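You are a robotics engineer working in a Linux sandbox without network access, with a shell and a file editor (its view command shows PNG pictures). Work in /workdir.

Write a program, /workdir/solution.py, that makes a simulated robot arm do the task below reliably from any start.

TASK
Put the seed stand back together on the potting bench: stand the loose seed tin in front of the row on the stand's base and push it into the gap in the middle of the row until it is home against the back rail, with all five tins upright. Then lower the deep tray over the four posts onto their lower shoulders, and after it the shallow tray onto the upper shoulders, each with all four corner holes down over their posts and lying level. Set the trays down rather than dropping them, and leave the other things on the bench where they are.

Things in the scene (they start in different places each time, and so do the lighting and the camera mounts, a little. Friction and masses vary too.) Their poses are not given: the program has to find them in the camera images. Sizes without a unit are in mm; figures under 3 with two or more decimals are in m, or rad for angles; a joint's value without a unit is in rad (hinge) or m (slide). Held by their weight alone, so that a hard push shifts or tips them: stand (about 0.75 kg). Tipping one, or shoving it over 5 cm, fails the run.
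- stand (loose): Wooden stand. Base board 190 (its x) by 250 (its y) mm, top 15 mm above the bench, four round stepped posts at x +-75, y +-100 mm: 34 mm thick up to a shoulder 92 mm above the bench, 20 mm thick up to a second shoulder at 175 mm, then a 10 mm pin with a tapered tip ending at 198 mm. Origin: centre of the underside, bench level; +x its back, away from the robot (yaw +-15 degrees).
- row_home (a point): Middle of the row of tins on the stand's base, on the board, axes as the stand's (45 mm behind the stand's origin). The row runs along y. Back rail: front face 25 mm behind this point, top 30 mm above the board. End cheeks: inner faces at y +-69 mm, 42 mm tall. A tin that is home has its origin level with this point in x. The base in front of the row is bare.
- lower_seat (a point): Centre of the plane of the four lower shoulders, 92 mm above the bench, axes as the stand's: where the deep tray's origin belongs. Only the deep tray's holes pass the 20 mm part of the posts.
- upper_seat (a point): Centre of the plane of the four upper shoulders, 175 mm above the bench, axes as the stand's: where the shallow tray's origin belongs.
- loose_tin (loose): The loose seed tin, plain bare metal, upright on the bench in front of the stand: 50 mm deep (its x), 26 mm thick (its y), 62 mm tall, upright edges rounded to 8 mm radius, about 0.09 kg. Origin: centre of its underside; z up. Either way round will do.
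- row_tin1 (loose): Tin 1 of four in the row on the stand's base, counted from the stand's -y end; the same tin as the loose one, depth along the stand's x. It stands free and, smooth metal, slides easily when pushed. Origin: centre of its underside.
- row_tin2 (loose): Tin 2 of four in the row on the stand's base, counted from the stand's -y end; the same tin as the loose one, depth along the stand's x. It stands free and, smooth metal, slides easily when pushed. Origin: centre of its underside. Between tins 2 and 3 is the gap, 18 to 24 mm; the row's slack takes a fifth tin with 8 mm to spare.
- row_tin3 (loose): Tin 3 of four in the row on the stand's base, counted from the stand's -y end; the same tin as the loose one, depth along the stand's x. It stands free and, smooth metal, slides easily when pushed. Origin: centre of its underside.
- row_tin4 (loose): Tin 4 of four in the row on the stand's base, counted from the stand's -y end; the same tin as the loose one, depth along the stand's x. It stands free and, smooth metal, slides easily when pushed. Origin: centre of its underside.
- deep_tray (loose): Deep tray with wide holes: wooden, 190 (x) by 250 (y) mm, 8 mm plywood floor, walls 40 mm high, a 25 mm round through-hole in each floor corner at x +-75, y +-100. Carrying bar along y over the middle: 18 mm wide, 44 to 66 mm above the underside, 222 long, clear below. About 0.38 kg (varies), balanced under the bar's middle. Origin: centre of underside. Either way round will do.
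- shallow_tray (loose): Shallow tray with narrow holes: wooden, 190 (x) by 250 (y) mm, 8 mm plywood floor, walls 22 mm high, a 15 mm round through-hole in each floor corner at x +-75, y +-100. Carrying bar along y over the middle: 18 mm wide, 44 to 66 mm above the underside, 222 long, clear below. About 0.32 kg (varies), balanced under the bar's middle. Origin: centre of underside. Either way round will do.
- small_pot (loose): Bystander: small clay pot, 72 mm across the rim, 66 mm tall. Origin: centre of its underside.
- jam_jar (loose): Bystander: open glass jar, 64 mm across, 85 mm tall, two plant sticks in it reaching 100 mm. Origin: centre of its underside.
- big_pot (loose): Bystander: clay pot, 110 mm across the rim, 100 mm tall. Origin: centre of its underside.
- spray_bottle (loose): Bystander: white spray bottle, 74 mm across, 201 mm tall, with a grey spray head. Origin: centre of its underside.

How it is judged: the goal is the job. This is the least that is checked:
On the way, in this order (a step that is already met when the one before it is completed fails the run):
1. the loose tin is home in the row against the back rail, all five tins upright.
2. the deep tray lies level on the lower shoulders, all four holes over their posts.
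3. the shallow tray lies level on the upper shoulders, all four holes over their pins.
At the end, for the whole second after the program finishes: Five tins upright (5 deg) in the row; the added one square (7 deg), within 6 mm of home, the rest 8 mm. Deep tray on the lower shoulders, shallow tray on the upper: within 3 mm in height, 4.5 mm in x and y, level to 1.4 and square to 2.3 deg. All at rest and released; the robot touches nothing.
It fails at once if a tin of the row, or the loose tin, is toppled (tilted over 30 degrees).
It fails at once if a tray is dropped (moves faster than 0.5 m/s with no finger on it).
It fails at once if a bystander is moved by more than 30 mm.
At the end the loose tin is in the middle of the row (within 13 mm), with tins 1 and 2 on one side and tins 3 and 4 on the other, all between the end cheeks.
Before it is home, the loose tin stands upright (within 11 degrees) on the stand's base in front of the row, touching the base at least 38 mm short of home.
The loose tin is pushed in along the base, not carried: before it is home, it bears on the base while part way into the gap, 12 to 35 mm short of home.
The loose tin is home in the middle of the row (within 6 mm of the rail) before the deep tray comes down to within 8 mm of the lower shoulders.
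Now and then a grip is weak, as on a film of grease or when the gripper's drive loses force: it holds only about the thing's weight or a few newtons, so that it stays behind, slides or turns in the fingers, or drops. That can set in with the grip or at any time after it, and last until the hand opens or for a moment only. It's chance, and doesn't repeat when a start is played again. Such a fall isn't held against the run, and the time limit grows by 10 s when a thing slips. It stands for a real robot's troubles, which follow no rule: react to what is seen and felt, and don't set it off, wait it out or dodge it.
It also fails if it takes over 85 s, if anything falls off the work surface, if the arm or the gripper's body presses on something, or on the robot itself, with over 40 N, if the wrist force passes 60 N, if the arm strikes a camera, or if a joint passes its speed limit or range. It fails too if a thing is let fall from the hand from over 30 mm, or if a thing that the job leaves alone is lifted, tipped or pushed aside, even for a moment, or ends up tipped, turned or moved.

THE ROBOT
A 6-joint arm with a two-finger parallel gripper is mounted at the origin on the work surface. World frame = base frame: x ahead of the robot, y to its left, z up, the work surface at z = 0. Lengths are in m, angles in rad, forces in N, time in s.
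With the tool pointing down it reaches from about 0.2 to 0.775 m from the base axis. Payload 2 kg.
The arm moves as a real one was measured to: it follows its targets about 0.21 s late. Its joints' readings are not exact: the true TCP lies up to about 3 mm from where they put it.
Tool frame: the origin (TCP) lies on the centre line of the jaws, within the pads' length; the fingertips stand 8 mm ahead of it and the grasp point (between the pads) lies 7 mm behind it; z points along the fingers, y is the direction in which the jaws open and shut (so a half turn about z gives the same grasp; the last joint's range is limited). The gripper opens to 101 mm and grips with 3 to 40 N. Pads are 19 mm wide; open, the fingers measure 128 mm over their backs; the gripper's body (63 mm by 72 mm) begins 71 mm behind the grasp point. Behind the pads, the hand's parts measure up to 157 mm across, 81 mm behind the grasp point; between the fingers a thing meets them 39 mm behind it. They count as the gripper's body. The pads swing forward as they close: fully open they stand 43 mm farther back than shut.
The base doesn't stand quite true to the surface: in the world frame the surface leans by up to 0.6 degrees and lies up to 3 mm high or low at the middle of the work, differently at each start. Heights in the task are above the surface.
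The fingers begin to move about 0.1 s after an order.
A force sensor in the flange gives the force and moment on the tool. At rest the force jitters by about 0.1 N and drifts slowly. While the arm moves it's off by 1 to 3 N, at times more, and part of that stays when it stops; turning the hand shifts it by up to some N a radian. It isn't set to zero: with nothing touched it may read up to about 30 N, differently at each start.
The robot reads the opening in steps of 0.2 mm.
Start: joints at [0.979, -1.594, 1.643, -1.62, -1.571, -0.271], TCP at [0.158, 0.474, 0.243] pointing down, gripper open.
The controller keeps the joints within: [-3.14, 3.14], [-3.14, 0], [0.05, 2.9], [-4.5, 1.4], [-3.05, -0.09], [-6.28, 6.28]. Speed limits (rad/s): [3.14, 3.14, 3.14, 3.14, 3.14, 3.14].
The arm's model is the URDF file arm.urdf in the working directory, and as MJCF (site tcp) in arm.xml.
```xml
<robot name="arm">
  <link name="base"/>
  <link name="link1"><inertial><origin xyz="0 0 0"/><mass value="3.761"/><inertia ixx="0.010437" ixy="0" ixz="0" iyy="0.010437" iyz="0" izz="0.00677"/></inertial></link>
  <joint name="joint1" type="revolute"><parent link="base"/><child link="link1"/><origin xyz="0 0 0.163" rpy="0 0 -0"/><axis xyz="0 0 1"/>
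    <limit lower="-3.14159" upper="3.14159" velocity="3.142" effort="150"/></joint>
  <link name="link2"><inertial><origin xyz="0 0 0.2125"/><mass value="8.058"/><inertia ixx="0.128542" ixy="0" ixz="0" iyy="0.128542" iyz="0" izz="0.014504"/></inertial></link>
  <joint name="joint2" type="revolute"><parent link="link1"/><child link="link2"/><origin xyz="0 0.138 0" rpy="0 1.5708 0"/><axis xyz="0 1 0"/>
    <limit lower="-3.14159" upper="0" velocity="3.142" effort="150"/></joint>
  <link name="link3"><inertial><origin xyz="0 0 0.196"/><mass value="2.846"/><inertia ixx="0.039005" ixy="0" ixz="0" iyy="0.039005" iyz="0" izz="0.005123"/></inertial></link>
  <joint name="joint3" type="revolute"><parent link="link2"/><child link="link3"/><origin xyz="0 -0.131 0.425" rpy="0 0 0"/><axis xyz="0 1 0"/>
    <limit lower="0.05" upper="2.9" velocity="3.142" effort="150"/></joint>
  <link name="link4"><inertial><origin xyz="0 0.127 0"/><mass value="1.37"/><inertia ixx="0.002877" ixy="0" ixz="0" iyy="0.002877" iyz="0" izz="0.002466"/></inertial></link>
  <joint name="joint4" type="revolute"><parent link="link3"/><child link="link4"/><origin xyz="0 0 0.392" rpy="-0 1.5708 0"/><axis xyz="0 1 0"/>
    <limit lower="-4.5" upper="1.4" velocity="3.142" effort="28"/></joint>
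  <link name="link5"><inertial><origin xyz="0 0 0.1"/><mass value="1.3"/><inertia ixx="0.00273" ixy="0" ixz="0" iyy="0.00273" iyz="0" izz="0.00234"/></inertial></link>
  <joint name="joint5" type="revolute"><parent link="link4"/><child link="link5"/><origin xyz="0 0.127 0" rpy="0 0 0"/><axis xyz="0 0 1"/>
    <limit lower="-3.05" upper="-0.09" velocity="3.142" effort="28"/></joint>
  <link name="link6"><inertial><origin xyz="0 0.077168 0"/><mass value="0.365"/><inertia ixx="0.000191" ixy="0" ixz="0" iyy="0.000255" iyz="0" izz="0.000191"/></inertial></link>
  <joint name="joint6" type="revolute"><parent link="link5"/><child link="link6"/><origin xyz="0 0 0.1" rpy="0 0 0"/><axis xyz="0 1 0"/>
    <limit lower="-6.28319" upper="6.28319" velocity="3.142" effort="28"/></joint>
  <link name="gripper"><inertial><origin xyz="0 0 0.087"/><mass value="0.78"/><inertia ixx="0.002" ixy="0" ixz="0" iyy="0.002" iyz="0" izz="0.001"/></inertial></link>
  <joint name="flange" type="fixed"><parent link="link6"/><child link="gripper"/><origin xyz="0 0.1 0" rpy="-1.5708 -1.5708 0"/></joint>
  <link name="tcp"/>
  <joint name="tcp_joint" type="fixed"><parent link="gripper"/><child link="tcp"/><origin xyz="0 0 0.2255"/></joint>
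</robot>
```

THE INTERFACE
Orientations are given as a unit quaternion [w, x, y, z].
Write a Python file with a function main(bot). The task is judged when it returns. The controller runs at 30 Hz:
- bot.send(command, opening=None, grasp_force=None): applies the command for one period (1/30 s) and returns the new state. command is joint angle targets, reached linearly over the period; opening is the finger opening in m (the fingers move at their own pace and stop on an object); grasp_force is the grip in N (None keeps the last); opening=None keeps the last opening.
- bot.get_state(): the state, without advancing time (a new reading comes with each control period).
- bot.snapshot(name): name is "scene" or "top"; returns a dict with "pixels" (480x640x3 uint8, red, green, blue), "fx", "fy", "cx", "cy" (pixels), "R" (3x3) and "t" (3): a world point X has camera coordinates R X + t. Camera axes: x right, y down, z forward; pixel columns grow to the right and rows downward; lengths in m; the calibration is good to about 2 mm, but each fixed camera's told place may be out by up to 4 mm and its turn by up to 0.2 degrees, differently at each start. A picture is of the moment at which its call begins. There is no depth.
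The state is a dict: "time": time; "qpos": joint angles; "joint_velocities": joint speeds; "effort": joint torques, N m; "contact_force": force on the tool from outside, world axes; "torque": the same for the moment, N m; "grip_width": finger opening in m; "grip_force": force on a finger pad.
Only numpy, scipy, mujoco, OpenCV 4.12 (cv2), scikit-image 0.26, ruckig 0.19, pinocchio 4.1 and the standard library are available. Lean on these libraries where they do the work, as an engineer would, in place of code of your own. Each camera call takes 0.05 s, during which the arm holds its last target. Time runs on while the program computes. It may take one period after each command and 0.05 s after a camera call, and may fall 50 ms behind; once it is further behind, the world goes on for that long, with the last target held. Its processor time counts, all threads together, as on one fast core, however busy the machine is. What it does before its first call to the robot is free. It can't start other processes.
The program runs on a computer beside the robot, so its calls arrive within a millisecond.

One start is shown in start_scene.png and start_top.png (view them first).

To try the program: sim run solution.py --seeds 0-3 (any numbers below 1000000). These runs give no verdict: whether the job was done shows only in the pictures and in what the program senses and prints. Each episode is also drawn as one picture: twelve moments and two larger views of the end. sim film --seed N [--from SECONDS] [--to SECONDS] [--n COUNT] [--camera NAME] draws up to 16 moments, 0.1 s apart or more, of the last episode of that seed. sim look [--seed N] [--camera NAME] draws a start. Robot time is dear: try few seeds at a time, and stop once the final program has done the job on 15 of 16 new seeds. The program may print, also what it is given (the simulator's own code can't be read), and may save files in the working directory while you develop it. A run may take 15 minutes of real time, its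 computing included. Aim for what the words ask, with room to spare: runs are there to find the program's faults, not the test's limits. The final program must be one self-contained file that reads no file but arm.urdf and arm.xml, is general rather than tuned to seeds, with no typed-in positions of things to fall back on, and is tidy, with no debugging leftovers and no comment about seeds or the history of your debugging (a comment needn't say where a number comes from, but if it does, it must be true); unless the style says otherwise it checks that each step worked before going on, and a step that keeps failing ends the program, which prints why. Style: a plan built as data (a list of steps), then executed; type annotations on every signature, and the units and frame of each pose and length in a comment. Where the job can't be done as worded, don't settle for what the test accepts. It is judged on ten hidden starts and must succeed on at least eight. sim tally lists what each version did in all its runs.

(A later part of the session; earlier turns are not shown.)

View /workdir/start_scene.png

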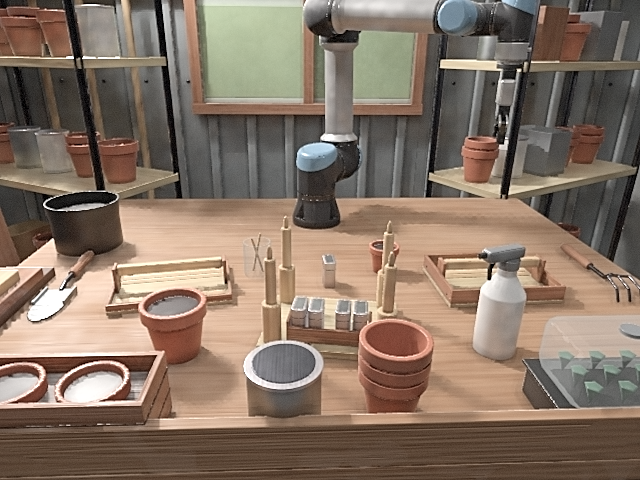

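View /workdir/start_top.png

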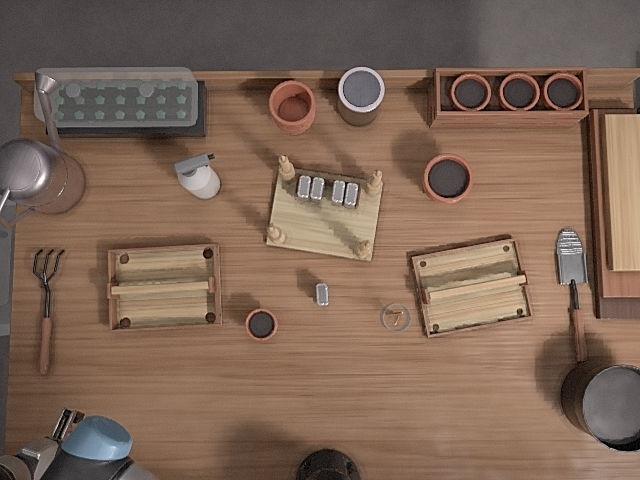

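```bash
cd /workdir; cat > dev/probe.py <<'E'
import numpy as np, mujoco, pickle
from scipy.spatial.transform import Rotation as Ro
from ruckig import Ruckig, InputParameter, Trajectory, Synchronization
m=mujoco.MjModel.from_xml_path('arm.xml'); d=mujoco.MjData(m)
def fk(q):
    d.qpos[:]=q; mujoco.mj_kinematics(m,d); return d.site_xpos[0].copy(), d.site_xmat[0].reshape(3,3).copy()
def ik(p,q):
    R=Ro.from_euler('z',p[3]).as_matrix()@np.diag([1,-1,-1]); q=q.copy(); J=np.zeros((6,6))
    for _ in range(4):
        x,M=fk(q); mujoco.mj_comPos(m,d); mujoco.mj_jacSite(m,d,J[:3],J[3:],0)
        q+=np.linalg.solve(J,np.r_[p[:3]-x,Ro.from_matrix(R@M.T).as_rotvec()])
    return q
def main(bot):
    s=bot.get_state(); q=s['qpos'].copy(); x,M=fk(q); p=np.r_[x,np.arctan2(M[1,0],M[0,0])]; print(p)
    log=[];shots=[]
    def step(**k):
        s=bot.send(q,**k); log.append((p.copy(),q.copy(),s,fk(s['qpos'])[0])); return s
    def wait(t,**k):
        for _ in range(int(t*30)): step(**k)
    def go(t,v=.5,a=1.5):
        nonlocal p,q
        i=InputParameter(4); i.current_position=p; i.target_position=t; i.max_velocity=[v]*3+[2]; i.max_acceleration=[a]*3+[6]; i.max_jerk=[a*6]*3+[30]; i.synchronization=Synchronization.Phase
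        T=Trajectory(4); Ruckig(4).calculate(i,T)
        for k in range(1,int(T.duration*30)+2):
            p=np.array(T.at_time(min(k/30,T.duration))[0]); q=ik(p,q); step()
    def shot(n): shots.append((n,bot.get_state(),bot.snapshot('top'),bot.snapshot('scene')))
    shot('start')
    go([.45,.2,.3,0]); go([.74,0,.27,0]); wait(.6); shot('open')
    for w in (.06,.026,0): wait(.9,opening=w); shot('w%g'%w)
    go([.74,0,.27,np.pi/2]); wait(.5); shot('closed90')
    Y=.255+np.pi/2
    go([.478,.3595,.27,Y]); wait(.3,opening=.06); go([.478,.3595,.048,Y],.25); wait(.5); wait(1.2,opening=0,grasp_force=40); shot('grip')
    go([.478,.3595,.27,Y],.25); wait(.6); shot('up')
    Z=-.035+np.pi/2
    go([.5,.15,.27,Z],.35,1); wait(.6); shot('mid')
    go([.61,-.015,.27,Z],.35,1); wait(.6); shot('over')
    go([.61,.06,.27,Z],.35,1); wait(.6); shot('left')
    go([.478,.3595,.27,Y],.35,1); go([.478,.3595,.06,Y],.25); wait(.5); go([.478,.3595,.0475,Y],.015); wait(.5); wait(.6,opening=.06)
    pickle.dump((log,shots),open('data/probe.pk','wb'))
E
sim run dev/probe.py --seeds 6; cat > dev/p2.py <<'E'
import pickle,numpy as np,cv2
log,shots=pickle.load(open('data/probe.pk','rb'))
cv2.imwrite('pics/z.png',np.vstack([np.hstack([s[2]['pixels'][...,::-1],s[3]['pixels'][...,::-1]]) for s in shots[7:]]))
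cv2.imwrite('pics/z2.png',np.hstack([cv2.resize(s[3]['pixels'][40:260,260:400,::-1],None,fx=2.7,fy=2.7,interpolation=cv2.INTER_CUBIC) for s in shots[1:6]]))
for p,q,s,x in log[::3]: print('%.2f'%s['time'],np.round(p[:3]*1e3,1),np.round((x-p[:3])*1e3,1),np.round(s['contact_force'],1),np.round(s['torque'],3),round(s['grip_width']*1e3,1),round(s['grip_force'],1))
E
python dev/p2.py
```

View /workdir/pics/z.png

View /workdir/pics/z2.png

```text
seed 6: ran (25.93 s)
  peaks (forces smoothed over 0.04 s; joint_speed as a share of its limit): {'wrist_N': 16.45, 'joint_speed': 0.62}
  printed:
    [0.15765285 0.47448713 0.24298873 1.24999567]
seed 6 drawn, picture: /workdir/pics/film_9_6.png
1 run
0.13 [157.7 474.4 243. ] [-0.  0. -0.] [-5.  13.6  1.4] [0.355 0.125 0.128] 100.7 0.0
0.23 [160.4 471.9 243.5] [-2.7  2.5 -0.5] [-5.5 13.4  1.6] [0.366 0.132 0.113] 100.7 0.0
0.33 [172.5 460.6 245.9] [-13.6  12.7  -2.7] [-5.7 13.4  1.2] [0.439 0.201 0.101] 100.7 0.0
0.43 [198.2 436.4 250.9] [-33.3  31.3  -6.6] [-6.3 14.9  1.9] [0.52  0.283 0.105] 100.7 0.0
0.53 [236.8 400.2 258.4] [-56.5  53.7 -11.1] [-6.1 15.2  1.6] [0.515 0.333 0.05 ] 100.7 0.0
0.63 [282.4 357.4 267.3] [-74.7  72.5 -14.7] [-5.4 13.8  1. ] [0.486 0.304 0.02 ] 100.7 0.0
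0.73 [329.2 313.5 276.4] [-84.   83.6 -16.7] [-4.4 13.   3.9] [ 0.417  0.179 -0.032] 100.7 0.0
0.83 [374.5 270.9 285.3] [-86.3  87.7 -17.3] [-2.4 12.1  2.7] [ 0.332  0.098 -0.067] 100.7 0.0
0.93 [412.1 235.5 292.6] [-79.6  82.5 -16.2] [-2.2 12.6  0.1] [ 0.216  0.036 -0.152] 100.7 0.0
1.03 [436.7 212.5 297.4] [-62.9  66.5 -12.8] [-0.9  9.6  0.3] [ 0.105 -0.073 -0.201] 100.7 0.0
1.13 [447.7 202.1 299.6] [-40.7  43.9  -8.3] [1.2 8.8 2.7] [ 0.034 -0.116 -0.231] 100.7 0.0
1.23 [450. 200. 300.] [-20.9  23.   -4.4] [2.  6.7 1.5] [ 0.03  -0.086 -0.215] 100.7 0.0
1.33 [450.4 199.7 300. ] [-9.4 10.4 -1.9] [0.4 7.  2.4] [ 0.033 -0.043 -0.213] 100.7 0.0
1.43 [456.9 195.2 299.3] [-10.3   8.7  -0.1] [-1.9  7.7  1.5] [ 0.129  0.078 -0.226] 100.7 0.0
1.53 [476.9 181.4 297.2] [-25.2  18.1   2.2] [-2.5  7.6  2.1] [ 0.229  0.207 -0.227] 100.7 0.0
1.63 [511.9 157.3 293.6] [-48.7  34.3   5.2] [-4.   8.2  1.1] [ 0.314  0.271 -0.198] 100.7 0.0
1.73 [558.4 125.2 288.8] [-72.7  51.5   8.3] [-3.7  8.8  2.4] [ 0.31   0.311 -0.229] 100.7 0.0
1.83 [608.3  90.8 283.6] [-88.1  63.4  10.6] [-3.4  7.8  1.3] [ 0.275  0.266 -0.239] 100.7 0.0
1.93 [657.4  57.  278.5] [-93.9  68.6  12.1] [-2.9  8.5  0.3] [ 0.248  0.131 -0.219] 100.7 0.0
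2.03 [698.6  28.6 274.3] [-88.1  65.3  12.3] [-1.7  7.3  0.9] [ 0.175  0.051 -0.228] 100.7 0.0
2.13 [725.6   9.9 271.5] [-69.9  52.5  10.7] [-1.1  8.2  1.4] [ 0.1   -0.094 -0.24 ] 100.7 0.0
2.23 [737.8   1.5 270.2] [-45.3  34.5   7.4] [0.1 6.2 0.6] [ 0.038 -0.152 -0.227] 100.7 0.0
2.33 [740.   0. 270.] [-22.7  17.5   3.8] [-0.5  7.1  1.3] [ 0.027 -0.118 -0.24 ] 100.7 0.0
2.43 [740.   0. 270.] [-9.7  7.4  1.3] [-1.2  6.6  1.1] [ 0.07  -0.048 -0.214] 100.7 0.0
2.53 [740.   0. 270.] [-3.9  3.   0.5] [-0.5  7.3  1.9] [ 0.147  0.03  -0.197] 100.7 0.0
2.63 [740.   0. 270.] [-1.6  1.2  0.1] [-1.6  7.6  1.8] [ 0.156  0.073 -0.236] 100.7 0.0
2.73 [740.   0. 270.] [-0.6  0.4  0. ] [-1.6  7.7  1.5] [ 0.156  0.085 -0.22 ] 100.7 0.0
2.83 [740.   0. 270.] [-0.2  0.2  0. ] [-1.7  7.4  1.7] [ 0.172  0.077 -0.198] 100.7 0.0
2.93 [740.   0. 270.] [-0.1  0.1  0. ] [-1.7  7.7  2. ] [ 0.163  0.07  -0.208] 100.7 0.0
3.13 [740.   0. 270.] [-0.  0.  0.] [-1.6  7.3  1.9] [ 0.177  0.092 -0.21 ] 100.7 0.0
3.23 [740.   0. 270.] [-0.  0.  0.] [-1.5  7.4  1.8] [ 0.178  0.091 -0.22 ] 97.0 0.0
3.33 [740.   0. 270.] [-0.  0.  0.] [-1.4  7.2  1.8] [ 0.183  0.074 -0.186] 88.5 0.0
3.43 [740.   0. 270.] [-0.  0. -0.] [-1.5  7.3  1.8] [ 0.165  0.084 -0.21 ] 76.4 0.0
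3.53 [740.   0. 270.] [-0.  0. -0.] [-1.7  7.4  1.5] [ 0.162  0.069 -0.206] 61.6 0.0
3.63 [740.   0. 270.] [-0. -0. -0.] [-1.4  7.3  1.7] [ 0.175  0.069 -0.198] 60.0 0.0
3.73 [740.   0. 270.] [-0.  0.  0.] [-1.2  7.5  1.8] [ 0.157  0.086 -0.203] 60.0 0.0
3.83 [740.   0. 270.] [ 0. -0.  0.] [-1.5  7.7  1.6] [ 0.174  0.109 -0.187] 60.0 0.0
3.93 [740.   0. 270.] [ 0. -0.  0.] [-1.2  7.2  1.5] [ 0.175  0.082 -0.208] 60.0 0.0
4.13 [740.   0. 270.] [ 0. -0.  0.] [-1.6  7.3  1.7] [ 0.149  0.084 -0.196] 60.0 0.0
4.23 [740.   0. 270.] [ 0. -0.  0.] [-1.1  7.4  1.4] [ 0.174  0.058 -0.197] 52.9 0.0
4.33 [740.   0. 270.] [-0. -0. -0.] [-1.3  7.2  1.6] [ 0.174  0.059 -0.213] 40.2 0.0
4.43 [740.   0. 270.] [ 0. -0.  0.] [-1.4  7.5  1.5] [ 0.17   0.076 -0.209] 27.4 0.0
4.53 [740.   0. 270.] [-0. -0.  0.] [-1.5  7.1  1.4] [ 0.146  0.08  -0.196] 26.0 0.0
4.63 [740.   0. 270.] [ 0. -0.  0.] [-1.6  7.5  1.5] [ 0.171  0.059 -0.206] 26.0 0.0
4.73 [740.   0. 270.] [ 0. -0.  0.] [-1.7  7.5  1.3] [ 0.177  0.088 -0.206] 26.0 0.0
4.83 [740.   0. 270.] [-0.  0.  0.] [-1.5  7.4  1.2] [ 0.161  0.094 -0.2  ] 26.0 0.0
4.93 [740.   0. 270.] [-0.  0.  0.] [-1.5  7.2  1.7] [ 0.15   0.066 -0.212] 26.0 0.0
5.13 [740.   0. 270.] [-0.  0. -0.] [-1.5  7.3  1.6] [ 0.179  0.067 -0.207] 26.0 0.0
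5.23 [740.   0. 270.] [ 0. -0.  0.] [-1.5  7.6  1.2] [ 0.162  0.065 -0.186] 18.9 0.0
5.33 [740.   0. 270.] [-0.  0.  0.] [-1.9  7.5  1.5] [ 0.174  0.067 -0.211] 6.2 0.0
5.43 [740.   0. 270.] [ 0. -0.  0.] [-1.7  7.5  1.5] [ 0.163  0.085 -0.202] 0.0 0.0
5.53 [740.   0. 270.] [ 0. -0.  0.] [-1.6  7.6  1.5] [ 0.175  0.076 -0.231] -0.0 0.0
5.63 [740.   0. 270.] [0. 0. 0.] [-1.3  7.6  1.5] [ 0.162  0.079 -0.205] -0.0 0.0
5.73 [740.   0. 270.] [ 0. -0.  0.] [-1.7  7.3  1.5] [ 0.177  0.072 -0.208] -0.0 0.0
5.83 [740.   0. 270.] [-0.  0.  0.] [-1.6  7.4  1.6] [ 0.17   0.087 -0.207] -0.0 0.0
5.93 [740.   0. 270.] [-0. -0.  0.] [-1.3  7.3  1.7] [ 0.16   0.086 -0.206] -0.0 0.0
6.13 [740.   0. 270.] [-0.  0.  0.] [-1.6  7.5  1.7] [ 0.167  0.062 -0.201] -0.0 0.0
6.23 [740.   0. 270.] [-0. -0.  0.] [-1.5  7.6  1.7] [ 0.168  0.08  -0.215] -0.0 0.0
6.33 [740.   0. 270.] [-0. -0.  0.] [-1.7  7.8  1.5] [ 0.174  0.075 -0.21 ] -0.0 0.0
6.43 [740.   0. 270.] [ 0. -0.  0.] [-2.3  8.   1.7] [ 0.169  0.094 -0.213] -0.0 0.0
6.53 [740.   0. 270.] [ 0. -0.  0.] [-2.7  7.9  1.2] [ 0.182  0.08  -0.235] -0.0 0.0
6.63 [740.   0. 270.] [-0.  0.  0.] [-2.7  8.1  0.7] [ 0.202  0.091 -0.212] -0.0 0.0
6.73 [740.   0. 270.] [-0.  0.  0.] [-1.6 11.   1.9] [ 0.236  0.086 -0.178] -0.0 0.0
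6.83 [740.   0. 270.] [-0.  0.  0.] [-1.8 11.3  2.2] [ 0.292  0.074 -0.124] -0.0 0.0
6.93 [740.   0. 270.] [-0. -0.  0.] [-3.1 12.3  3. ] [ 0.296  0.091 -0.053] -0.0 0.0
7.03 [740.   0. 270.] [-0. -0.  0.] [-5.1 13.6  1.7] [0.333 0.107 0.013] -0.0 0.0
7.13 [740.   0. 270.] [0. 0. 0.] [-5.2 13.9  2.5] [0.332 0.13  0.078] -0.0 0.0
7.23 [740.   0. 270.] [-0. -0.  0.] [-6.4 14.   1.2] [0.382 0.123 0.13 ] -0.0 0.0
7.33 [740.   0. 270.] [-0. -0.  0.] [-6.8 14.4  2.4] [0.379 0.154 0.174] -0.0 0.0
7.43 [740.   0. 270.] [-0. -0.  0.] [-6.7 14.7  2. ] [0.371 0.169 0.222] -0.0 0.0
7.53 [740.   0. 270.] [-0. -0.  0.] [-7.3 13.6  1.5] [0.384 0.18  0.21 ] -0.0 0.0
7.63 [740.   0. 270.] [-0.  0.  0.] [-7.2 14.1  1.9] [0.358 0.172 0.23 ] -0.0 0.0
7.73 [740.   0. 270.] [0. 0. 0.] [-7.2 14.2  2.2] [0.381 0.152 0.23 ] -0.0 0.0
7.83 [740.   0. 270.] [-0. -0.  0.] [-7.2 14.4  1.8] [0.37  0.169 0.245] -0.0 0.0
8.03 [7.4e+02 1.0e-01 2.7e+02] [ 0.  -0.1  0. ] [-7.4 14.2  1.6] [0.372 0.178 0.23 ] -0.0 0.0
8.13 [737.4   3.6 270. ] [ 2.5 -3.4 -0. ] [-7.4 14.   1.9] [0.363 0.159 0.237] -0.0 0.0
8.23 [726.4  18.6 270. ] [ 12.4 -17.1  -0.1] [-6.3 13.   1.5] [0.251 0.099 0.256] -0.0 0.0
8.33 [704.6  48.6 270. ] [ 29.  -39.8  -0.2] [-6.9 12.4  2.5] [0.172 0.038 0.237] -0.0 0.0
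8.43 [672.9  92.1 270. ] [ 48.2 -65.4  -0.1] [-5.6 13.   1.7] [0.106 0.006 0.228] -0.0 0.0
8.53 [636.8 141.7 270. ] [ 63.2 -84.    0.4] [-7.3 13.   2.3] [0.15  0.048 0.227] -0.0 0.0
8.63 [600.3 191.7 270. ] [ 71.1 -92.7   0.9] [-7.6 12.1  1.4] [0.282 0.117 0.252] -0.0 0.0
8.73 [563.9 241.7 270. ] [ 74.6 -95.9   1.1] [-7.6 13.7  3.1] [0.315 0.131 0.266] -0.0 0.0
8.83 [529.1 289.4 270. ] [ 74.5 -94.8   1.1] [-6.9 13.5  1.8] [0.37  0.177 0.266] -0.0 0.0
8.93 [501.6 327.1 270. ] [ 66.7 -84.    0.8] [-9.9 14.4  0.7] [0.455 0.214 0.287] -0.0 0.0
9.03 [485.  349.9 270. ] [ 50.9 -63.3   0.6] [-8.2 14.6  3. ] [0.545 0.301 0.309] -0.0 0.0
9.13 [478.7 358.6 270. ] [ 31.5 -38.5   0.4] [-10.   14.6   2.1] [0.597 0.373 0.288] -0.0 0.0
9.23 [478.  359.5 270. ] [ 15.2 -18.2   0.3] [-9.5 13.   2. ] [0.55  0.332 0.302] -0.0 0.0
9.33 [478.  359.5 270. ] [ 6.4 -7.6  0.2] [-8.3 13.7  1.1] [0.466 0.298 0.319] -0.0 0.0
9.43 [478.  359.5 270. ] [ 2.6 -3.   0.1] [-8.6 13.6  1.4] [0.407 0.233 0.305] 11.4 0.0
9.53 [478.  359.5 270. ] [ 1.  -1.2  0. ] [-8.8 13.2  2.5] [0.362 0.225 0.289] 24.0 0.0
9.63 [478.  359.5 268.5] [ 0.4 -0.5  1.5] [-8.4 13.4  1.8] [0.36  0.195 0.317] 36.8 0.0
9.73 [478.  359.5 258.1] [ 0.2 -0.2 11.2] [-9.3 13.6  2.1] [0.377 0.201 0.321] 49.5 0.0
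9.83 [478.  359.5 236.6] [ 0.3  0.  28.1] [-9.  13.7  3.1] [0.376 0.186 0.325] 59.8 0.0
9.93 [478.  359.5 211.7] [ 0.5  0.2 40.6] [-9.7 14.2  3.3] [0.362 0.208 0.331] 60.0 0.0
10.03 [478.  359.5 186.7] [ 0.7  0.3 46.6] [-8.3 13.8  2.4] [0.379 0.203 0.335] 60.0 0.0
10.13 [478.  359.5 161.7] [ 0.8  0.4 49. ] [-8.2 14.   3.2] [0.377 0.182 0.312] 60.0 0.0
10.23 [478.  359.5 136.7] [ 0.9  0.4 49.9] [-8.7 13.3  2.4] [0.374 0.197 0.335] 60.0 0.0
10.33 [478.  359.5 111.7] [ 1.   0.4 50.3] [-9.  13.4  1.4] [0.379 0.181 0.322] 60.0 0.0
10.43 [478.  359.5  86.7] [ 1.   0.5 50.4] [-9.2 13.9  0.9] [0.38  0.18  0.333] 60.0 0.0
10.53 [478.  359.5  63.8] [ 1.   0.4 48.3] [-8.  15.   1.1] [0.37  0.197 0.31 ] 60.0 0.0
10.63 [478.  359.5  50.7] [ 0.8  0.4 37.3] [-9.2 12.5  1.5] [0.374 0.206 0.313] 60.0 0.0
10.73 [478.  359.5  48. ] [ 0.4  0.2 20.5] [-8.8 13.5 -0.2] [0.398 0.209 0.341] 60.0 0.0
10.83 [478.  359.5  48. ] [0.1 0.  9. ] [-8.7 13.   1.3] [0.382 0.21  0.331] 60.0 0.0
10.93 [478.  359.5  48. ] [ 0.  -0.   3.6] [-9.6 13.4  1.6] [0.356 0.209 0.316] 60.0 0.0
11.03 [478.  359.5  48. ] [-0.  -0.   1.4] [-9.6 13.8  2.2] [0.375 0.193 0.3  ] 60.0 0.0
11.13 [478.  359.5  48. ] [-0.  -0.   0.6] [-9.1 13.4  2.1] [0.353 0.217 0.31 ] 60.0 0.0
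11.23 [478.  359.5  48. ] [-0.  -0.   0.2] [-8.7 13.8  2.1] [0.368 0.188 0.312] 60.0 0.0
11.33 [478.  359.5  48. ] [ 0.  -0.   0.1] [-8.7 13.6  1.8] [0.368 0.197 0.325] 60.0 0.0
11.43 [478.  359.5  48. ] [0. 0. 0.] [-8.5 13.4  1.8] [0.365 0.186 0.323] 52.9 0.0
11.53 [478.  359.5  48. ] [ 0. -0.  0.] [-8.7 13.4  1.6] [0.371 0.189 0.313] 40.2 0.0
11.63 [478.  359.5  48. ] [0. 0. 0.] [-1.2 15.1  5.6] [ 0.868 -1.772  0.298] 27.6 1.9
11.73 [478.  359.5  48. ] [0.4 0.1 0.5] [-9.  12.9  7.7] [0.033 0.246 0.274] 17.1 35.5
11.83 [478.  359.5  48. ] [0.4 0.1 0.6] [-8.6 13.3  8. ] [0.224 0.168 0.277] 17.1 35.7
11.93 [478.  359.5  48. ] [0.4 0.1 0.6] [-8.6 13.1  8.1] [0.235 0.173 0.27 ] 17.1 35.7
12.03 [478.  359.5  48. ] [0.4 0.1 0.6] [-8.7 13.5  8.1] [0.227 0.17  0.278] 17.1 35.7
12.13 [478.  359.5  48. ] [0.4 0.1 0.6] [-8.3 13.3  8.1] [0.235 0.173 0.272] 17.1 35.7
12.23 [478.  359.5  48. ] [0.4 0.1 0.6] [-8.6 13.4  8.1] [0.242 0.18  0.264] 17.1 35.7
12.33 [478.  359.5  48. ] [0.4 0.1 0.6] [-8.6 13.6  8. ] [0.229 0.181 0.276] 17.1 35.7
12.43 [478.  359.5  48. ] [0.4 0.1 0.6] [-8.4 13.3  8.1] [0.234 0.16  0.28 ] 17.1 35.7
12.63 [478.  359.5  48.4] [0.4 0.1 0.1] [-8.5 13.2  8.3] [0.24  0.177 0.273] 17.1 35.7
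12.73 [478.  359.5  54.9] [ 0.3  0.1 -6.3] [-7.8 14.   1. ] [ 0.515 -0.219  0.279] 17.1 34.7
12.83 [478.  359.5  73.4] [ -0.5  -0.2 -22.8] [-9.5 14.1 -4.7] [0.393 0.243 0.336] 17.1 35.1
12.93 [478.  359.5  98. ] [ -0.5  -0.2 -37.9] [-8.7 14.  -4.1] [0.389 0.218 0.355] 17.1 35.1
13.03 [478.  359.5 123. ] [ -0.2  -0.1 -45.8] [-9.  13.1 -5.7] [0.4   0.24  0.314] 17.1 35.1
13.13 [478.  359.5 148. ] [  0.2   0.1 -49.1] [-6.9 14.9 -3.6] [0.409 0.206 0.326] 17.1 35.1
13.23 [478.  359.5 173. ] [  0.5   0.2 -50.5] [-7.9 13.5 -3.5] [0.361 0.181 0.316] 17.1 35.1
13.33 [478.  359.5 198. ] [  0.6   0.3 -51. ] [-8.3 12.1 -4.1] [0.39  0.202 0.331] 17.1 35.1
13.43 [478.  359.5 223. ] [  0.7   0.3 -51.2] [-10.2  13.8  -3.7] [0.397 0.216 0.326] 17.1 35.1
13.53 [478.  359.5 247.3] [  0.8   0.4 -50.5] [-9.4 14.7 -4.5] [0.362 0.207 0.293] 17.1 35.1
13.63 [478.  359.5 264.5] [  0.8   0.4 -43. ] [-7.8 14.9 -3.3] [0.391 0.195 0.338] 17.1 35.1
13.73 [478.  359.5 269.8] [  0.8   0.4 -26.7] [-8.1 13.6 -2.7] [0.387 0.202 0.319] 17.1 35.2
13.83 [478.  359.5 270. ] [  0.5   0.3 -12.5] [-8.6 13.2 -1.5] [0.374 0.246 0.321] 17.1 35.2
13.93 [478.  359.5 270. ] [ 0.2  0.1 -5.5] [-9.  13.6 -3.6] [0.368 0.251 0.312] 17.1 35.2
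14.03 [478.  359.5 270. ] [-0.  -0.  -2.5] [-9.  13.6 -3.2] [0.391 0.247 0.307] 17.1 35.2
14.13 [478.  359.5 270. ] [-0.1 -0.  -1.3] [-9.2 13.9 -3.2] [0.408 0.229 0.337] 17.1 35.2
14.23 [478.  359.5 270. ] [-0.1 -0.1 -0.8] [-8.9 13.9 -3.6] [0.394 0.229 0.338] 17.1 35.2
14.33 [478.  359.5 270. ] [-0.1 -0.1 -0.6] [-8.9 14.  -3.6] [0.393 0.227 0.337] 17.1 35.2
14.53 [478.  359.5 270. ] [-0.2 -0.  -0.5] [-8.9 14.  -3.4] [0.393 0.227 0.324] 17.1 35.2
14.63 [478.2 357.1 270. ] [-0.4  2.2 -0.5] [-8.7 14.3 -3.4] [0.427 0.234 0.328] 17.1 35.2
14.73 [479.3 347.1 270. ] [-1.4 11.3 -0.5] [-9.  14.6 -2.8] [0.512 0.229 0.336] 17.1 35.2
14.83 [481.4 327.1 270. ] [-3.  26.4 -0.6] [-9.1 14.9 -2.9] [0.637 0.24  0.326] 17.1 35.2
14.93 [484.5 297.7 270. ] [-4.7 43.9 -0.5] [-9.3 15.7 -3.1] [0.695 0.238 0.335] 17.1 35.2
15.03 [488.1 263.2 270. ] [-5.8 57.9 -0.4] [-9.3 14.6 -1.6] [0.657 0.249 0.328] 17.1 35.2
15.13 [491.8 228.3 270. ] [-6.1 65.2 -0.3] [-7.9 16.8 -3.2] [0.563 0.206 0.31 ] 17.1 35.2
15.23 [495.2 195.7 270. ] [-5.8 66.  -0.2] [-7.6 14.9 -2.8] [0.423 0.19  0.28 ] 17.1 35.2
15.33 [497.8 170.9 270. ] [-4.8 58.2 -0.2] [-8.5 12.9 -2.9] [0.268 0.15  0.251] 17.1 35.2
15.43 [499.4 156.  270. ] [-3.4 43.6 -0.2] [-7.5 14.  -3.9] [0.154 0.133 0.261] 17.1 35.1
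15.53 [499.9 150.5 270. ] [-2.  26.4 -0.3] [-7.6 12.5 -3.2] [0.089 0.139 0.234] 17.1 35.1
15.63 [500. 150. 270.] [-0.9 12.5 -0.3] [-6.6 13.3 -3. ] [0.141 0.126 0.227] 17.1 35.1
15.73 [500. 150. 270.] [-0.5  5.2 -0.4] [-7.1 14.6 -2.9] [0.274 0.159 0.256] 17.1 35.1
15.83 [500. 150. 270.] [-0.3  2.1 -0.4] [-6.8 13.5 -3.4] [0.324 0.141 0.234] 17.1 35.1
15.93 [500. 150. 270.] [-0.2  0.8 -0.4] [-7.2 14.  -3.4] [0.36  0.163 0.214] 17.1 35.1
16.03 [500. 150. 270.] [-0.2  0.3 -0.4] [-6.8 14.1 -3.1] [0.368 0.182 0.213] 17.1 35.1
16.13 [500. 150. 270.] [-0.2  0.1 -0.4] [-7.3 14.1 -3. ] [0.395 0.185 0.225] 17.1 35.1
16.23 [500. 150. 270.] [-0.2  0.  -0.4] [-7.  14.  -2.9] [0.377 0.171 0.22 ] 17.1 35.1
16.43 [500.7 149.  270. ] [-0.9  1.  -0.4] [-6.7 14.2 -3. ] [0.377 0.171 0.208] 17.1 35.1
16.53 [505.3 142.  270. ] [-5.2  7.5 -0.4] [-7.3 14.2 -2.6] [0.464 0.23  0.221] 17.1 35.2
16.63 [516.4 125.4 270. ] [-14.2  21.   -0.4] [-7.2 14.2 -3.2] [0.582 0.304 0.21 ] 17.1 35.2
16.73 [534.  99. 270.] [-25.4  38.2  -0.3] [-7.6 14.9 -3.6] [0.657 0.38  0.202] 17.1 35.2
16.83 [555.4  66.8 270. ] [-35.   53.3  -0.2] [-8.1 16.3 -2.9] [0.653 0.376 0.201] 17.1 35.2
16.93 [576.8  34.8 270. ] [-39.4  60.9  -0. ] [-7.8 15.  -1.4] [0.541 0.285 0.222] 17.1 35.2
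17.03 [594.2   8.8 270. ] [-37.1  58.2   0. ] [-7.4 12.  -3.5] [0.36  0.145 0.214] 17.1 35.1
17.13 [605.   -7.5 270. ] [-29.   46.1  -0. ] [-7.  14.2 -2.7] [0.201 0.03  0.233] 17.1 35.2
17.23 [609.4 -14.1 270. ] [-18.3  29.3  -0.2] [-7.1 13.  -3. ] [ 0.106 -0.012  0.205] 17.1 35.2
17.33 [610. -15. 270.] [-9.  14.4 -0.4] [-7.1 13.8 -4. ] [ 0.134 -0.032  0.249] 17.1 35.2
17.43 [610. -15. 270.] [-3.9  6.1 -0.5] [-6.8 14.  -3.6] [0.222 0.088 0.225] 17.1 35.2
17.53 [610. -15. 270.] [-1.7  2.5 -0.6] [-6.5 14.1 -3.2] [0.288 0.119 0.224] 17.1 35.2
17.63 [610. -15. 270.] [-0.8  1.  -0.5] [-7.6 14.2 -3.5] [0.385 0.173 0.227] 17.1 35.2
17.73 [610. -15. 270.] [-0.4  0.4 -0.5] [-7.3 14.2 -3.5] [0.385 0.183 0.238] 17.1 35.2
17.83 [610. -15. 270.] [-0.3  0.2 -0.5] [-7.4 14.2 -3.3] [0.386 0.162 0.223] 17.1 35.2
17.93 [610. -15. 270.] [-0.2  0.1 -0.5] [-7.5 14.2 -3.3] [0.383 0.199 0.218] 17.1 35.2
18.13 [610. -14. 270.] [-0.2 -0.9 -0.5] [-7.4 14.4 -3.4] [0.365 0.168 0.216] 17.1 35.2
18.23 [610.  -7. 270.] [-0.2 -7.4 -0.5] [-7.4 14.  -3.2] [0.286 0.191 0.224] 17.1 35.2
18.33 [610.    8.7 270. ] [ -0.2 -20.   -0.5] [-7.7 11.9 -3.2] [0.136 0.169 0.207] 17.1 35.2
18.43 [610.   28.6 270. ] [ -0.1 -31.2  -0.5] [-6.8 12.5 -3.3] [0.164 0.17  0.215] 17.1 35.2
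18.53 [610.   46.7 270. ] [  0.  -34.8  -0.5] [-7.3 14.1 -2.7] [0.268 0.159 0.199] 17.1 35.2
18.63 [610.   57.3 270. ] [  0.1 -28.5  -0.5] [-7.1 13.6 -3. ] [0.431 0.183 0.215] 17.1 35.2
18.73 [610.   59.9 270. ] [  0.1 -16.5  -0.5] [-6.4 14.3 -2.4] [0.554 0.178 0.2  ] 17.1 35.2
18.83 [610.  60. 270.] [-0.1 -7.4 -0.5] [-7.4 14.9 -2.9] [0.518 0.19  0.185] 17.1 35.2
18.93 [610.  60. 270.] [-0.1 -3.  -0.5] [-7.4 13.8 -2.8] [0.454 0.157 0.214] 17.1 35.2
19.03 [610.  60. 270.] [-0.2 -1.2 -0.5] [-7.4 14.2 -2.8] [0.388 0.159 0.21 ] 17.1 35.2
19.13 [610.  60. 270.] [-0.2 -0.5 -0.5] [-7.  13.8 -2.8] [0.38  0.155 0.229] 17.1 35.2
19.23 [610.  60. 270.] [-0.2 -0.2 -0.5] [-6.9 13.9 -3. ] [0.36  0.146 0.241] 17.1 35.2
19.33 [610.  60. 270.] [-0.2 -0.1 -0.5] [-6.7 14.  -3. ] [0.367 0.137 0.219] 17.1 35.2
19.53 [610.  60. 270.] [-0.2 -0.  -0.5] [-6.9 13.8 -2.8] [0.366 0.149 0.217] 17.1 35.2
19.63 [609.   62.4 270. ] [ 0.8 -2.3 -0.5] [-6.8 14.1 -2.6] [0.341 0.131 0.235] 17.1 35.2
19.73 [604.5  72.4 270. ] [  4.8 -11.3  -0.5] [-6.2 12.9 -2.4] [0.207 0.114 0.209] 17.1 35.2
19.83 [595.7  92.4 270. ] [ 11.5 -26.5  -0.6] [-6.2 12.2 -3.3] [0.108 0.057 0.223] 17.1 35.2
19.93 [582.7 121.8 270. ] [ 19.4 -44.   -0.6] [-6.9 12.1 -3.2] [0.052 0.032 0.19 ] 17.1 35.2
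20.03 [567.6 156.2 270. ] [ 25.9 -57.9  -0.6] [-6.6 12.8 -1.1] [0.101 0.032 0.248] 17.1 35.2
20.13 [552.2 191.2 270. ] [ 29.6 -65.1  -0.5] [-5.7 13.  -1.6] [0.202 0.084 0.248] 17.1 35.2
20.23 [536.7 226.2 270. ] [ 31.3 -68.1  -0.4] [-7.4 13.5 -1.9] [0.303 0.153 0.256] 17.1 35.2
20.33 [521.3 261.2 270. ] [ 32.1 -69.3  -0.4] [-8.8 14.2 -3.3] [0.351 0.186 0.253] 17.1 35.2
20.43 [506.1 295.8 270. ] [ 32.3 -69.3  -0.4] [-7.5 14.9 -2.4] [0.357 0.166 0.259] 17.1 35.2
20.53 [492.9 325.6 270. ] [ 30.3 -64.7  -0.4] [-9.1 13.9 -2. ] [0.44  0.206 0.273] 17.1 35.2
20.63 [483.9 346.2 270. ] [ 24.9 -52.8  -0.4] [-9.4 15.  -2.5] [0.58  0.28  0.316] 17.1 35.2
20.73 [479.2 356.8 270. ] [ 17.2 -36.3  -0.4] [-9.5 15.1 -1.7] [0.649 0.316 0.312] 17.1 35.2
20.83 [478.  359.4 270. ] [  9.3 -19.7  -0.4] [-9.3 14.4 -1.5] [0.65  0.322 0.334] 17.1 35.2
20.93 [478.  359.5 269.9] [ 4.  -8.7 -0.4] [-9.1 14.7 -2.6] [0.576 0.301 0.316] 17.1 35.2
21.03 [478.  359.5 266.4] [ 1.6 -3.6  3. ] [-9.3 13.2 -3.5] [0.482 0.253 0.308] 17.1 35.2
21.13 [478.  359.5 251.8] [ 0.6 -1.4 16.1] [-8.8 13.5 -2.2] [0.41  0.221 0.324] 17.1 35.2
21.23 [478.  359.5 228.3] [ 0.4 -0.5 32.7] [-8.7 14.6 -1.5] [0.408 0.186 0.325] 17.1 35.2
21.33 [478.  359.5 203.3] [ 0.4 -0.1 42.7] [-8.8 14.6 -1.9] [0.37  0.221 0.337] 17.1 35.2
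21.43 [478.  359.5 178.3] [ 0.5  0.1 47.1] [-8.7 14.8 -2.8] [0.392 0.203 0.336] 17.1 35.2
21.53 [478.  359.5 153.3] [ 0.6  0.3 48.9] [-8.7 14.2 -2.3] [0.394 0.206 0.334] 17.1 35.2
21.63 [478.  359.5 128.3] [ 0.7  0.3 49.5] [-8.5 13.4 -2.3] [0.373 0.162 0.32 ] 17.1 35.2
21.73 [478.  359.5 103.3] [ 0.7  0.3 49.9] [-9.6 14.4 -1.4] [0.368 0.199 0.327] 17.1 35.2
21.83 [478.  359.5  79.6] [ 0.7  0.3 48.7] [-7.7 15.  -1.6] [0.401 0.176 0.323] 17.1 35.2
21.93 [478.  359.5  64.1] [ 0.6  0.3 39.7] [-8.9 15.9 -2.2] [0.396 0.197 0.336] 17.1 35.2
22.03 [478.  359.5  60.1] [ 0.2  0.1 23. ] [-9.3 14.1 -3.8] [0.409 0.187 0.345] 17.1 35.2
22.13 [478.  359.5  60. ] [-0.2 -0.1 10.1] [-9.1 13.6 -3.5] [0.355 0.189 0.32 ] 17.1 35.2
22.23 [478.  359.5  60. ] [-0.3 -0.2  3.8] [-9.5 14.1 -2.8] [0.402 0.166 0.31 ] 17.1 35.2
22.33 [478.  359.5  60. ] [-0.3 -0.1  1.2] [-9.9 14.3 -2.8] [0.38  0.217 0.315] 17.1 35.2
22.43 [478.  359.5  60. ] [-0.3 -0.1  0.2] [-9.  13.8 -2.9] [0.387 0.183 0.325] 17.1 35.2
22.53 [478.  359.5  60. ] [-0.3 -0.1 -0.2] [-9.1 14.  -2.7] [0.372 0.204 0.325] 17.1 35.2
22.63 [478.  359.5  59.9] [-0.3 -0.1 -0.3] [-9.5 14.1 -3. ] [0.4   0.211 0.314] 17.1 35.2
22.73 [478.  359.5  58.6] [-0.3 -0.1  0.9] [-9.3 13.9 -3. ] [0.39  0.219 0.309] 17.1 35.2
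22.83 [478.  359.5  57.1] [-0.3 -0.1  1.9] [-8.9 14.5 -3.1] [0.404 0.199 0.331] 17.1 35.2
22.93 [478.  359.5  55.6] [-0.3 -0.1  2.3] [-9.3 13.9 -2.5] [0.386 0.185 0.31 ] 17.1 35.2
23.03 [478.  359.5  54.1] [-0.3 -0.1  2.5] [-9.2 13.5 -2.3] [0.346 0.206 0.331] 17.1 35.2
23.13 [478.  359.5  52.6] [-0.3 -0.1  2.5] [-9.1 13.7 -2.7] [0.385 0.206 0.313] 17.1 35.2
23.23 [478.  359.5  51.1] [-0.3 -0.1  2.6] [-8.6 13.5 -2.3] [0.364 0.186 0.315] 17.1 35.2
23.33 [478.  359.5  49.6] [-0.3 -0.1  2.6] [-9.  13.5 -2.6] [0.385 0.188 0.316] 17.1 35.2
23.43 [478.  359.5  48.1] [-0.3 -0.1  2.6] [-9.4 13.8 -2.3] [0.375 0.182 0.311] 17.1 35.2
23.53 [478.  359.5  47.5] [-0.3 -0.1  1.7] [-9.2 13.6 -2.6] [0.391 0.217 0.315] 17.1 35.2
23.63 [478.  359.5  47.5] [-0.1 -0.   1.1] [-12.7  11.9  10.1] [-0.207  1.339  0.307] 17.1 37.0
23.73 [478.  359.5  47.5] [0.1 0.1 1. ] [-14.3  10.9  14.7] [-0.437  1.763  0.326] 17.1 37.7
23.83 [478.  359.5  47.5] [0.2 0.1 1. ] [-14.6  10.7  16.2] [-0.545  1.947  0.314] 17.1 38.0
23.93 [478.  359.5  47.5] [0.2 0.1 1. ] [-14.5  10.6  16.7] [-0.581  2.029  0.32 ] 17.1 38.0
24.03 [478.  359.5  47.5] [0.2 0.1 1. ] [-14.8  10.8  17.2] [-0.584  2.04   0.296] 17.1 38.1
24.13 [478.  359.5  47.5] [0.2 0.1 1. ] [-14.6  10.8  17.1] [-0.606  2.061  0.327] 17.1 38.1
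24.23 [478.  359.5  47.5] [0.  0.  0.1] [-9.  13.8  1.8] [0.355 0.209 0.29 ] 28.5 0.0
24.33 [478.  359.5  47.5] [-0.  0.  0.] [-8.8 13.6  2.1] [0.382 0.213 0.329] 41.1 0.0
24.43 [478.  359.5  47.5] [ 0. -0.  0.] [-9.1 13.5  1.8] [0.383 0.186 0.332] 53.9 0.0
24.53 [478.  359.5  47.5] [-0.  0.  0.] [-9.  13.7  2. ] [0.39  0.203 0.336] 60.0 0.0
24.63 [478.  359.5  47.5] [-0.  0.  0.] [-9.  13.8  1.8] [0.381 0.207 0.34 ] 60.0 0.0
```

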